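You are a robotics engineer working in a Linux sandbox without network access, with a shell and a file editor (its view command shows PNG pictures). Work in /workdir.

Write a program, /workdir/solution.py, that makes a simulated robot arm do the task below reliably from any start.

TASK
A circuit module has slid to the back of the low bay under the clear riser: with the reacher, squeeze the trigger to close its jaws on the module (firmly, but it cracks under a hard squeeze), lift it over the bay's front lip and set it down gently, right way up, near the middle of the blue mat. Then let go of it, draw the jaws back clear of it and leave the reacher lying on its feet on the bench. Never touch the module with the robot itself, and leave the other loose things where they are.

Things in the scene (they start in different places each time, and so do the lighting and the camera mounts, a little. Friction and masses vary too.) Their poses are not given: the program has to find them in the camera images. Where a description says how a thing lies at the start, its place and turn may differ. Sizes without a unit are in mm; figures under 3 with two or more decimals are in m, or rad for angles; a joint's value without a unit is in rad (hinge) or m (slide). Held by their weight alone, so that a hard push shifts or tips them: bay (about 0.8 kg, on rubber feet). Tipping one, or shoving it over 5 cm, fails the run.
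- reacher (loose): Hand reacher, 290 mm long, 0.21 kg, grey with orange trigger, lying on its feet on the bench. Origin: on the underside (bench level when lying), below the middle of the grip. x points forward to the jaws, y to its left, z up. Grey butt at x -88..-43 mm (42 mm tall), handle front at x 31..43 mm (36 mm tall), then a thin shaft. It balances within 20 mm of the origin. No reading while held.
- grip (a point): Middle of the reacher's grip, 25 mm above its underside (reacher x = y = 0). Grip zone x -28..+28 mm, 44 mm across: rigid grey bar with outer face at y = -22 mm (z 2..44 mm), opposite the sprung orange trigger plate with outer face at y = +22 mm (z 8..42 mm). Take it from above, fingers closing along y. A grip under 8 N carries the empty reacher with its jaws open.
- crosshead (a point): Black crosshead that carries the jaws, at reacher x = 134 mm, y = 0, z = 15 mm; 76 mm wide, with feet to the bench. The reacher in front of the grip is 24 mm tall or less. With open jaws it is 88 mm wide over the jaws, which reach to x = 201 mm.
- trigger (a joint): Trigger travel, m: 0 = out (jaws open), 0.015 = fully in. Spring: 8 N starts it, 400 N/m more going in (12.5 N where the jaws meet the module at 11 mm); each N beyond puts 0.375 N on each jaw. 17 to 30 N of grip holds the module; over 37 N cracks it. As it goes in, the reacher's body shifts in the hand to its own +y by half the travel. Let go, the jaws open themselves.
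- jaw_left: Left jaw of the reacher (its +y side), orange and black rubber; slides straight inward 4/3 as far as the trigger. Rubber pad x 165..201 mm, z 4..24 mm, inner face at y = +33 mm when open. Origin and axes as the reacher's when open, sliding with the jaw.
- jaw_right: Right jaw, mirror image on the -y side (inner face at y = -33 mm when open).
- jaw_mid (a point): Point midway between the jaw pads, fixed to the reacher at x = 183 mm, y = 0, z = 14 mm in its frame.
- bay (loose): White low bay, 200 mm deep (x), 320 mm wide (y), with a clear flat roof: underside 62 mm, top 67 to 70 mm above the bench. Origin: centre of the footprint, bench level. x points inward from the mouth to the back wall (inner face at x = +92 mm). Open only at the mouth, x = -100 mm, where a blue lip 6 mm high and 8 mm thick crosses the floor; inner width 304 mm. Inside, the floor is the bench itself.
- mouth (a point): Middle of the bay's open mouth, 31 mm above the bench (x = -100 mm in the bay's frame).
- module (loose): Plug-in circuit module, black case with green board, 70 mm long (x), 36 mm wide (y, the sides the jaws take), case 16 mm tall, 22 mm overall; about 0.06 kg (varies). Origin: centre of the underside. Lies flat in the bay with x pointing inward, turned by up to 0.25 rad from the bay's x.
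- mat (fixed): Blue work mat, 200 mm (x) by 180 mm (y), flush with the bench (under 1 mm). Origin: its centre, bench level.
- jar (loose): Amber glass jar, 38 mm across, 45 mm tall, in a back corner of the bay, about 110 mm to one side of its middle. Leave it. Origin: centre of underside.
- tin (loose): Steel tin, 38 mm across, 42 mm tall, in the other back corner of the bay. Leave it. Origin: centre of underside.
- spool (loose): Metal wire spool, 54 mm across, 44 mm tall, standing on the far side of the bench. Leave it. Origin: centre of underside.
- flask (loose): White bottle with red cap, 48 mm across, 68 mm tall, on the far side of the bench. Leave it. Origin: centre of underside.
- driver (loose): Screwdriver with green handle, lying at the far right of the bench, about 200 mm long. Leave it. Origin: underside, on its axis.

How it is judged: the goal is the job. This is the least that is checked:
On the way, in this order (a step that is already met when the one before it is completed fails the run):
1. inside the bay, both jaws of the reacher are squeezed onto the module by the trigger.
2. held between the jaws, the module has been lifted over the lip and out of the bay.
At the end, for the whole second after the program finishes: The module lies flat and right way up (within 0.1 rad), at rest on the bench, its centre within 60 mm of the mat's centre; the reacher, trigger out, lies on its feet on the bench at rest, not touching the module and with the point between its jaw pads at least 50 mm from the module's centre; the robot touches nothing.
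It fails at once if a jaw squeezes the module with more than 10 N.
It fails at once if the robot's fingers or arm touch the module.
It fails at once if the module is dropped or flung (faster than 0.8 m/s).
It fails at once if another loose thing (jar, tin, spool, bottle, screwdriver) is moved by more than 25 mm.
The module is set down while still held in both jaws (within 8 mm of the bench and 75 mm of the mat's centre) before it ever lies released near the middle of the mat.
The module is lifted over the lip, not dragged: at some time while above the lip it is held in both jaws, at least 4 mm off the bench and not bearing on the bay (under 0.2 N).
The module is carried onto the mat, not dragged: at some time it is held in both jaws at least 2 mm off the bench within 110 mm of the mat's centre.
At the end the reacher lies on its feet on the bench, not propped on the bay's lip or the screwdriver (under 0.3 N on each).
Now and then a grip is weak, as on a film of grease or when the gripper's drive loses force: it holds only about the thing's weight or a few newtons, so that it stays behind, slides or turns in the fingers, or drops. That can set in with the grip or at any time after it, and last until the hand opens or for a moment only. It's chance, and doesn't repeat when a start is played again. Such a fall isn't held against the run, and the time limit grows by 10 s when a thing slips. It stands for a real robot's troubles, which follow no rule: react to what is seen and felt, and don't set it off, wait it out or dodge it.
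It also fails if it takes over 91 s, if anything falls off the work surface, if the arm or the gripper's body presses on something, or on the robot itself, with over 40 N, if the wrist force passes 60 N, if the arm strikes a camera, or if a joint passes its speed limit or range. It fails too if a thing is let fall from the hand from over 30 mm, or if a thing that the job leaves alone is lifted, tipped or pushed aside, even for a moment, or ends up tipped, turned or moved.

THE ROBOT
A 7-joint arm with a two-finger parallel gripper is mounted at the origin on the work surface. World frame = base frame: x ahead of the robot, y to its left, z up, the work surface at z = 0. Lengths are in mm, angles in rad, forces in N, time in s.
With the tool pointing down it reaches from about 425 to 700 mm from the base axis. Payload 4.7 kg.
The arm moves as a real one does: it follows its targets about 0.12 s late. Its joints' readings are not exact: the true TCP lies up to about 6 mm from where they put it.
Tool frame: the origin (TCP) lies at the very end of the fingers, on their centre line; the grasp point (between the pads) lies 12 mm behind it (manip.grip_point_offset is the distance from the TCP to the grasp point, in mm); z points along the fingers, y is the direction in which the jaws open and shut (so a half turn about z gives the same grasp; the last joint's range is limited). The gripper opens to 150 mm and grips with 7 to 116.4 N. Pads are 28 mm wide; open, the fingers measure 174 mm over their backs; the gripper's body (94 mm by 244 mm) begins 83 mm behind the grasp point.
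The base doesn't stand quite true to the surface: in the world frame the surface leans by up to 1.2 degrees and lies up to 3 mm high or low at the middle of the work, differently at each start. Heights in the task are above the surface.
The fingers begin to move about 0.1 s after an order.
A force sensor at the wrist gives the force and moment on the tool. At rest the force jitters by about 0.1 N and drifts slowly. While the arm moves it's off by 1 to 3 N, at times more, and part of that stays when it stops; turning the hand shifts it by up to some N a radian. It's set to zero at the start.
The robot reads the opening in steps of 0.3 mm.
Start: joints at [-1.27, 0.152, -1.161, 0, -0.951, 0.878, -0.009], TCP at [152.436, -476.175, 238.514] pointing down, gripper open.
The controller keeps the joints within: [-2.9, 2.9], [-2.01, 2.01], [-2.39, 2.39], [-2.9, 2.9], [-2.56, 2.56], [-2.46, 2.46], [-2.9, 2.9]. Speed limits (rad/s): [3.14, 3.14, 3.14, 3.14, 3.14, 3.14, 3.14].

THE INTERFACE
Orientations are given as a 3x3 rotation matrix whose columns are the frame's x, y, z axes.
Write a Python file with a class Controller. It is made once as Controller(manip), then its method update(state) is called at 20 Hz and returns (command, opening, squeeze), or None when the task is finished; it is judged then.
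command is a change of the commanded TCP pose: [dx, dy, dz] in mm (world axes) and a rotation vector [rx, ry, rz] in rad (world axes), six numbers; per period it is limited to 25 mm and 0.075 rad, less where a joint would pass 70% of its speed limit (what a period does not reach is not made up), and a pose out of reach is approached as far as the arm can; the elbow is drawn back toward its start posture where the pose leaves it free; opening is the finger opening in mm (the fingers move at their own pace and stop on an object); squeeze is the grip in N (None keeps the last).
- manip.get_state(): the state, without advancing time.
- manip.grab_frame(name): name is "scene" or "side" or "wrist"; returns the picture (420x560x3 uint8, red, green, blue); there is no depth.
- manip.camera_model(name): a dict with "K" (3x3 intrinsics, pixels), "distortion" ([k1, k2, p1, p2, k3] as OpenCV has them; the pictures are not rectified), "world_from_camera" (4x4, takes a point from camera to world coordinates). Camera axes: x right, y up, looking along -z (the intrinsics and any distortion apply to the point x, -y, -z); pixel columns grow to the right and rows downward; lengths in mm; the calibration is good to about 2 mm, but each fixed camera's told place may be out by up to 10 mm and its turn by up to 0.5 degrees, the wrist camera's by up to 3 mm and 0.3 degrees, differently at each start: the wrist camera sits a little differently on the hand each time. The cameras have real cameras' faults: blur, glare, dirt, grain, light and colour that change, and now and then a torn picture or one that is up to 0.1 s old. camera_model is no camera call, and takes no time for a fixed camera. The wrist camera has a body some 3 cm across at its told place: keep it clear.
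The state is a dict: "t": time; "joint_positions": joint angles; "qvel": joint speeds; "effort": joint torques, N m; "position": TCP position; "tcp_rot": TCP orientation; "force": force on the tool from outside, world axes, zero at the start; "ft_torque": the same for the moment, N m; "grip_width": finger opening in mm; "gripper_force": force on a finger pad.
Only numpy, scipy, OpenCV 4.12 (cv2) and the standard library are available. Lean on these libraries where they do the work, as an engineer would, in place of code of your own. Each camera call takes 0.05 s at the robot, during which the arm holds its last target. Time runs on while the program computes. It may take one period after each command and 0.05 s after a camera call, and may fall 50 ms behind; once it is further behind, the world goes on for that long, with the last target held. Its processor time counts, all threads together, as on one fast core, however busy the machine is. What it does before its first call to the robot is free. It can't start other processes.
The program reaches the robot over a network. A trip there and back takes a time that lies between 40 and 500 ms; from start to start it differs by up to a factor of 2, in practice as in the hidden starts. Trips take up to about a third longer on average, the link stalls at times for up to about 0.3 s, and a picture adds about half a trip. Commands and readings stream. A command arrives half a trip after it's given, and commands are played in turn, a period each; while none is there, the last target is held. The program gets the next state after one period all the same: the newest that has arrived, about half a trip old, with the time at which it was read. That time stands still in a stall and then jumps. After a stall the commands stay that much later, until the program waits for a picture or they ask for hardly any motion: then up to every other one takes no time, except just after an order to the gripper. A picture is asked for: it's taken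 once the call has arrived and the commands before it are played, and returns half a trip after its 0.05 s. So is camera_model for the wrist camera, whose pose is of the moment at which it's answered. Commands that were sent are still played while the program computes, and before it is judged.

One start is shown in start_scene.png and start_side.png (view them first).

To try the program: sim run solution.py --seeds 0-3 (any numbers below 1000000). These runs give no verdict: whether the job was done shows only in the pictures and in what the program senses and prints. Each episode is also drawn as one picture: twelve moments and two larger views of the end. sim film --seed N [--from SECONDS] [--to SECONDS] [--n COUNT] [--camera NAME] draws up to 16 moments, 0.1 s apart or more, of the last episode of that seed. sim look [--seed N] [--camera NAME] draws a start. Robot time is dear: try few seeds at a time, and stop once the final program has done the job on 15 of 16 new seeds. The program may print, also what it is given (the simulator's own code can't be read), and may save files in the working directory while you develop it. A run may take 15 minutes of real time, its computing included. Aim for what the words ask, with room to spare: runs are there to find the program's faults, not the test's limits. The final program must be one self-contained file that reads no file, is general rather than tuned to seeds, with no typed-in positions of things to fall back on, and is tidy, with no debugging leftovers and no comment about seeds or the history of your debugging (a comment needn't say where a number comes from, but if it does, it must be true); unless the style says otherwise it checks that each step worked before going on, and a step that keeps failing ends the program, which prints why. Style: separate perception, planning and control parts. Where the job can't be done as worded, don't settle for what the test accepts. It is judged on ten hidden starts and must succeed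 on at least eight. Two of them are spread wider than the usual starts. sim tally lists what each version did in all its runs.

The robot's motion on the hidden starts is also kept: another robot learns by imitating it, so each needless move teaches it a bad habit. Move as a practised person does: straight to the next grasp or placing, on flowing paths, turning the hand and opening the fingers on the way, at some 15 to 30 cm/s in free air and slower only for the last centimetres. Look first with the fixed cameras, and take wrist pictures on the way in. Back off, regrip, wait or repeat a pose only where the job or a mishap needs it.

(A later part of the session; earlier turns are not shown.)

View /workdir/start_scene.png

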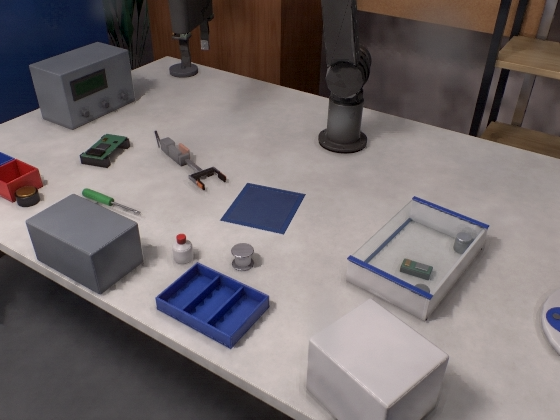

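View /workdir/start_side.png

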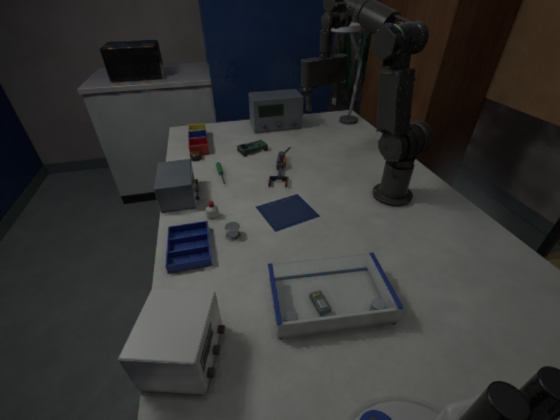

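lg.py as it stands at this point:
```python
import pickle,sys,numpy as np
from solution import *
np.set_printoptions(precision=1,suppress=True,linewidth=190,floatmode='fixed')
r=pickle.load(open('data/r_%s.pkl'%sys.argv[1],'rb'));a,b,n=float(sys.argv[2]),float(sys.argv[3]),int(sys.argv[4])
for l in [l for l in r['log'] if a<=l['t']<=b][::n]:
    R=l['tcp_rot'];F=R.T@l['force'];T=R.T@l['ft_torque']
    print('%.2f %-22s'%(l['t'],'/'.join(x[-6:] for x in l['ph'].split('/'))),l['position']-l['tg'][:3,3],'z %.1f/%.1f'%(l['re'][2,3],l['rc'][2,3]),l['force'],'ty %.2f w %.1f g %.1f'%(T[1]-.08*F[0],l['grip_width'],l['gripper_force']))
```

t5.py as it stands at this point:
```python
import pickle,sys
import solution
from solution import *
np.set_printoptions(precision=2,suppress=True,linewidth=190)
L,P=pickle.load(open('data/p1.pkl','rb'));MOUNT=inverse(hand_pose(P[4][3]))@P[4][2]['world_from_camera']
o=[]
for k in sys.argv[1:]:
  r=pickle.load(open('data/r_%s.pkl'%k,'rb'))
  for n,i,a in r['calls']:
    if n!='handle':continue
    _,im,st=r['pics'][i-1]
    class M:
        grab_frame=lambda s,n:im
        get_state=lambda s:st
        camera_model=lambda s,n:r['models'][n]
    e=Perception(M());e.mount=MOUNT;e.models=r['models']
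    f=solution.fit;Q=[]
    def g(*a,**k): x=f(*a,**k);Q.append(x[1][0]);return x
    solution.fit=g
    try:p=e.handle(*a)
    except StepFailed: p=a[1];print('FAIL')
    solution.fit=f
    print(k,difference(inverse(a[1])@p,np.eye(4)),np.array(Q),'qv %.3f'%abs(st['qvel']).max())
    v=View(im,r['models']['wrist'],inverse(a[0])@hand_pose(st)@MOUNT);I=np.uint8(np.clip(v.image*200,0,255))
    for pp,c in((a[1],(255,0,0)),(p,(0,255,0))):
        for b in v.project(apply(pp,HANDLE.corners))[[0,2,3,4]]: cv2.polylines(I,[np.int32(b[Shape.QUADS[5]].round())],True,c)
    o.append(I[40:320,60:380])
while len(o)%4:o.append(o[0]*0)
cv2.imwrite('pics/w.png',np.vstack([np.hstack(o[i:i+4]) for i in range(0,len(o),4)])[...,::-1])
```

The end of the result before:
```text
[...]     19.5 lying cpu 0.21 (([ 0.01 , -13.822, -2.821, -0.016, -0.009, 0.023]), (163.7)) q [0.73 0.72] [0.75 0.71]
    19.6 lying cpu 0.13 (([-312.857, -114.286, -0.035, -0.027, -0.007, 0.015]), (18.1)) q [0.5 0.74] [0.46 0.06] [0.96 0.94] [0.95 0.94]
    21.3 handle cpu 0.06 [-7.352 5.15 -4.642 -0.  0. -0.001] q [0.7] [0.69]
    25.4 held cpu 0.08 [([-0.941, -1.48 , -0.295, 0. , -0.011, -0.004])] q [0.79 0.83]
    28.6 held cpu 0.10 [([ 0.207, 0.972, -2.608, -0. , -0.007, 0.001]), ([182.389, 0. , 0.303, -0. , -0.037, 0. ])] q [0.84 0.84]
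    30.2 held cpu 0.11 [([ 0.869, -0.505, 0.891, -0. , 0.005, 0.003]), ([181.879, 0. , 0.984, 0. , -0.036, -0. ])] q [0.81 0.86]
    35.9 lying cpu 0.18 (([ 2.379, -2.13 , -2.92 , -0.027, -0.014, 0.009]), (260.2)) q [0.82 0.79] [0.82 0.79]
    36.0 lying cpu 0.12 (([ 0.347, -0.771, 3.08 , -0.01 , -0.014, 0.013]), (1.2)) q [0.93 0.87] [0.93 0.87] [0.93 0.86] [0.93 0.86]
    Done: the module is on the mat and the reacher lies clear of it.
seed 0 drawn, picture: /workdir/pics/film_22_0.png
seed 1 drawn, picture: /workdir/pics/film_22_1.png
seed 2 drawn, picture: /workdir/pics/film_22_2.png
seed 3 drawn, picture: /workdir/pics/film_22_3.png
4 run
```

```bash
cd /workdir; python3 lg.py 71027 13.3 16.5 2; echo; python3 lg.py 70377 10.3 12.2 3; echo; python3 lg.py 70377 16.6 20.8 3;  python3 t5.py 70377 88508 84984 71027
```

View /workdir/pics/w.png

```text
13.62 eliver/move            [ 0.0  0.1 -0.0] z 23.0/23.0 [ 0.5 -0.5 -0.6] ty 0.04 w 32.2 g 24.8
13.73 eliver/move            [-0.4  2.1 -0.0] z 23.0/23.0 [ 0.5 -0.5 -0.5] ty 0.04 w 32.2 g 24.8
13.84 eliver/move            [-1.6  7.8 -0.2] z 23.0/23.1 [ 0.5 -0.5 -0.6] ty 0.04 w 32.2 g 24.8
13.94 eliver/move            [-3.9 18.6 -0.3] z 23.1/23.3 [ 0.4 -0.4 -0.7] ty 0.04 w 32.2 g 24.8
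14.03 eliver/move            [-7.1 34.1 -0.1] z 23.7/23.6 [-0.4  0.7 -0.6] ty 0.03 w 32.2 g 24.8
14.13 eliver/move            [-8.8 49.3  1.1] z 25.4/24.0 [-0.6  0.8 -0.5] ty 0.03 w 32.2 g 24.8
14.22 eliver/move            [-10.1  62.5   2.3] z 27.0/24.4 [1.0 0.1 0.7] ty 0.16 w 32.2 g 24.8
14.34 eliver/move            [-12.4  65.8   0.9] z 26.0/24.9 [ 0.3 -0.4 -1.8] ty 0.05 w 32.2 g 24.8
14.43 eliver/move            [-13.3  70.3   0.7] z 26.3/25.3 [ 1.0  1.3 -0.4] ty -0.06 w 32.2 g 24.8
14.54 eliver/move            [-13.1  69.7   0.8] z 26.7/25.6 [ 0.6 -0.7 -0.4] ty 0.02 w 32.2 g 24.8
14.63 eliver/move            [-13.6  72.4   1.0] z 27.2/25.8 [ 0.6 -0.6 -0.2] ty 0.07 w 32.2 g 24.8
14.74 eliver/move            [-13.1  70.7   1.5] z 27.6/25.8 [-0.4  1.1  0.2] ty -0.09 w 32.2 g 24.8
14.84 eliver/move            [-13.3  70.6   2.0] z 27.9/25.6 [ 0.1 -1.8  0.1] ty 0.16 w 32.2 g 24.8
14.93 eliver/move            [-15.3  72.1   2.2] z 27.7/25.2 [-0.7 -1.1 -0.0] ty 0.09 w 32.2 g 24.8
14.93 eliver/move            [-19.9  93.6   2.7] z 27.7/24.6 [-0.7 -1.1 -0.0] ty 0.09 w 32.2 g 24.8
14.93 eliver/move            [-24.5 115.1   3.5] z 27.7/23.7 [-0.7 -1.1 -0.0] ty 0.09 w 32.2 g 24.8
15.23 eliver/move            [-22.3  77.7   3.6] z 26.5/22.5 [-0.5 -2.6 -0.2] ty -0.08 w 32.2 g 24.8
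15.34 eliver/move            [-24.6 102.4   4.5] z 26.1/21.1 [-1.2 21.1 -0.8] ty 0.82 w 32.2 g 24.8
15.43 eliver/move            [-23.1  99.3   5.2] z 25.5/19.9 [0.0 2.6 0.2] ty 0.23 w 32.2 g 24.8
15.52 t_down/settle/wait     [-17.7  80.6   4.8] z 25.0/19.9 [ 2.0 -0.5 -0.4] ty 0.08 w 32.2 g 24.8
15.63 t_down/settle/wait     [-12.6  55.8   3.8] z 23.9/19.9 [ 1.9 -0.9  0.1] ty 0.01 w 32.2 g 24.8
15.73 t_down/settle/wait     [-8.2 34.9  2.6] z 22.7/19.9 [ 1.6 -1.3 -0.3] ty 0.07 w 32.2 g 24.8
15.84 t_down/settle/wait     [-3.9 14.1  1.3] z 21.2/19.9 [ 0.4 -0.9 -1.1] ty 0.03 w 32.2 g 24.8
15.94 t_down/settle/wait     [-2.5 -2.8  0.4] z 20.3/19.9 [ 1.5 -4.7 -1.2] ty 0.02 w 32.2 g 24.8
16.02 t_down/land/move       [-2.0 -3.4  0.5] z 20.2/19.8 [-0.0 -4.5 -0.3] ty 0.08 w 32.2 g 24.8
16.14 t_down/land/move       [-0.3  2.2  1.5] z 19.9/18.4 [ 0.2  0.1 -0.4] ty 0.10 w 32.2 g 24.8
16.24 t_down/land/move       [0.6 3.4 5.2] z 20.0/14.8 [1.2 0.4 0.3] ty 0.12 w 32.2 g 24.8
16.32 t_down/land/move       [0.1 1.5 9.9] z 19.9/9.9 [ 0.5 -1.1 -0.3] ty 0.04 w 32.2 g 24.8
16.43 t_down/land/move       [-0.0  0.3 13.5] z 19.3/5.8 [-0.1 -1.0 -0.3] ty 0.04 w 32.2 g 24.8

10.30 module/land/move       [ -3.5 -42.8   2.0] z 19.7/17.3 [ 0.8 -1.0  1.3] ty 0.13 w 43.9 g 7.6
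10.44 module/land/move       [ -1.8 -22.4   6.8] z 19.7/12.7 [-1.5  3.9  1.1] ty 0.10 w 43.9 g 7.6
10.61 module/land/move       [ 0.6 -7.5  8.8] z 17.9/9.0 [ 0.5 -0.3  1.0] ty 0.20 w 43.9 g 7.6
10.75 module/land/move       [ 0.1 -2.4  6.3] z 13.8/7.5 [ 0.3 -0.6  1.3] ty 0.20 w 43.9 g 7.6
10.90 module/land/move       [-0.4 -1.1  2.6] z 9.9/7.3 [ 0.6 -0.7  0.4] ty 0.16 w 43.9 g 7.6
11.06 module/rigger/wait     [-0.3 -0.6  1.1] z 8.5/7.3 [ 0.6 -0.5  0.7] ty 0.15 w 43.9 g 7.6
11.21 module/rigger/wait     [ 0.4 -0.0  0.8] z 8.1/7.3 [ 0.3 -0.3  0.2] ty 0.12 w 43.6 g 9.3
11.33 module/rigger/wait     [0.6 0.2 0.7] z 8.1/7.3 [-1.0  0.4  0.7] ty 0.20 w 32.5 g 13.9
11.50 module/move            [0.8 0.3 0.2] z 8.0/7.8 [ 0.3 -0.9  0.5] ty 0.12 w 32.2 g 20.5
11.65 module/move            [ 1.1  0.4 -4.4] z 8.0/12.4 [ 0.4 -0.8  1.4] ty 0.13 w 31.9 g 24.9
11.79 module/move            [  1.1   0.4 -11.8] z 8.0/19.8 [ 0.4 -0.8  1.1] ty 0.14 w 31.9 g 24.9
11.96 module/move            [ -0.3  -0.2 -16.6] z 8.7/25.3 [ 1.3 -0.3 -0.5] ty 0.20 w 31.9 g 24.9
12.09 module/move            [ -2.1  -1.3 -11.0] z 15.3/26.3 [ 0.4 -0.5 -0.3] ty -0.00 w 31.9 g 24.9

16.61 eliver/land/move       [-0.6  0.1  2.8] z 17.6/14.8 [ 0.5 -0.4 -0.1] ty 0.02 w 31.9 g 24.9
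16.75 eliver/land/move       [-0.6 -0.2  7.3] z 17.5/10.2 [-0.1 -0.1  0.3] ty 0.02 w 31.9 g 24.9
16.90 eliver/land/move       [ 1.8 -1.0  9.0] z 16.3/7.3 [ 1.0 -0.4  0.2] ty 0.02 w 31.9 g 24.9
17.04 eliver/land/move       [ 4.3 -1.9  9.1] z 14.0/5.0 [ 1.2 -1.1  1.2] ty 0.06 w 31.9 g 24.9
17.20 eliver/land/move       [ 1.4 -1.0  4.7] z 9.0/4.3 [ 0.2 -0.7 -0.5] ty 0.06 w 31.9 g 24.9
17.33 eliver/land/wait       [ 0.9 -0.8  2.1] z 6.4/4.3 [ 0.6 -0.5 -0.3] ty 0.03 w 31.9 g 24.9
17.50 eliver/rigger/wait     [ 0.3 -0.3  0.4] z 4.8/4.3 [ 0.3 -0.8  0.2] ty 0.06 w 31.9 g 24.9
17.65 eliver/rigger/wait     [ 0.3 -0.0  0.2] z 4.6/4.3 [ 0.5 -0.6  0.1] ty 0.10 w 31.9 g 22.7
17.80 eliver/rigger/wait     [ 0.2 -0.0  0.1] z 4.5/4.3 [ 0.4 -0.5  0.3] ty 0.07 w 32.2 g 16.2
17.94 eliver/rigger/wait     [0.1 0.0 0.1] z 4.4/4.3 [ 0.0 -0.0  0.9] ty 0.16 w 36.2 g 9.7
18.10 w_back/land/move       [ 0.1 -0.0  0.1] z 4.4/4.3 [ 0.4 -0.7  0.6] ty 0.17 w 43.9 g 7.6
18.23 w_back/land/move       [ 0.2 -0.0 -0.4] z 4.5/4.8 [ 0.5 -0.9  0.7] ty 0.17 w 43.9 g 7.6
18.38 w_back/land/move       [ 0.3  1.4 -2.2] z 4.5/6.7 [ 0.6 -0.5  1.0] ty 0.15 w 43.9 g 7.6
18.56 w_back/land/move       [ 0.7  8.2 -4.5] z 4.5/9.0 [ 0.3 -0.6  0.9] ty 0.16 w 43.9 g 7.6
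18.70 w_back/land/move       [ 1.7 22.4 -5.3] z 4.4/9.9 [ 0.8 -0.1  0.8] ty 0.18 w 43.9 g 7.6
18.86 w_back/land/move       [ 0.6 38.6 -3.6] z 4.9/8.8 [-0.6  1.8 -0.0] ty 0.12 w 43.9 g 7.6
18.98 w_back/land/move       [ 2.7 47.6  1.7] z 7.8/6.5 [ 0.9 -0.1  0.9] ty 0.18 w 43.9 g 7.6
19.16 w_back/land/move       [ 1.0 38.3  5.1] z 8.3/3.5 [-0.5 -0.7  1.6] ty 0.15 w 43.9 g 7.6
19.28 w_back/land/move       [-0.8 26.2  6.1] z 6.5/0.5 [-0.7 -0.7  0.2] ty 0.08 w 43.9 g 7.6
19.44 w_back/land/move       [-1.4  8.2  5.5] z 4.2/-1.3 [ 0.4 -0.4  0.5] ty 0.02 w 43.9 g 7.6
19.61 w_back/land/move       [-4.0 -4.3  2.9] z 1.1/-1.9 [-0.7 -2.8  0.1] ty -0.11 w 43.9 g 7.6
19.74 w_back/land/move       [-1.2  0.3  1.2] z -0.8/-2.0 [-0.5 -0.8  0.6] ty 0.07 w 43.9 g 7.6
19.91 let_go/wait            [1.0 3.7 0.6] z -1.4/-2.0 [0.7 0.3 0.8] ty 0.13 w 43.9 g 7.6
20.06 let_go/wait            [0.4 1.2 0.5] z -1.5/-2.0 [ 0.2 -1.1  1.2] ty 0.00 w 44.2 g 1.2
20.21 let_go/move            [ 1.2  1.6 -0.1] z -1.4/-1.3 [-0.2 -0.3  2.7] ty 0.02 w 69.1 g 0.0
20.35 let_go/move            [ 1.9  2.8 -9.0] z -1.4/7.7 [1.0 1.0 2.6] ty 0.05 w 75.5 g 0.0
20.51 let_go/move            [  1.4   1.5 -33.0] z -1.4/31.7 [ 0.1 -0.2  2.7] ty 0.04 w 76.1 g 0.0
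20.64 let_go/move            [  1.2   1.0 -58.5] z 3.1/61.5 [ 0.9 -1.2  0.4] ty 0.06 w 76.1 g 0.0
20.79 let_go/move            [  0.6   0.9 -52.8] z 27.4/80.2 [ 0.0 -1.3  2.2] ty 0.10 w 76.1 g 0.0
70377 [-2.31  6.88  9.17  0.    0.    0.01] [0.83 0.84] qv 0.003
88508 [-5.71 14.86  0.7   0.    0.   -0.01] [0.79 0.78] qv 0.017
84984 [-24.49  23.93  -7.12   0.     0.    -0.01] [0.79 0.72] qv 0.004
71027 [-0.45 10.15 -3.45  0.    0.    0.  ] [0.73 0.76] qv 0.003
71027 [-7.38  4.82 -5.68  0.   -0.   -0.  ] [0.7  0.69] qv 0.004
```

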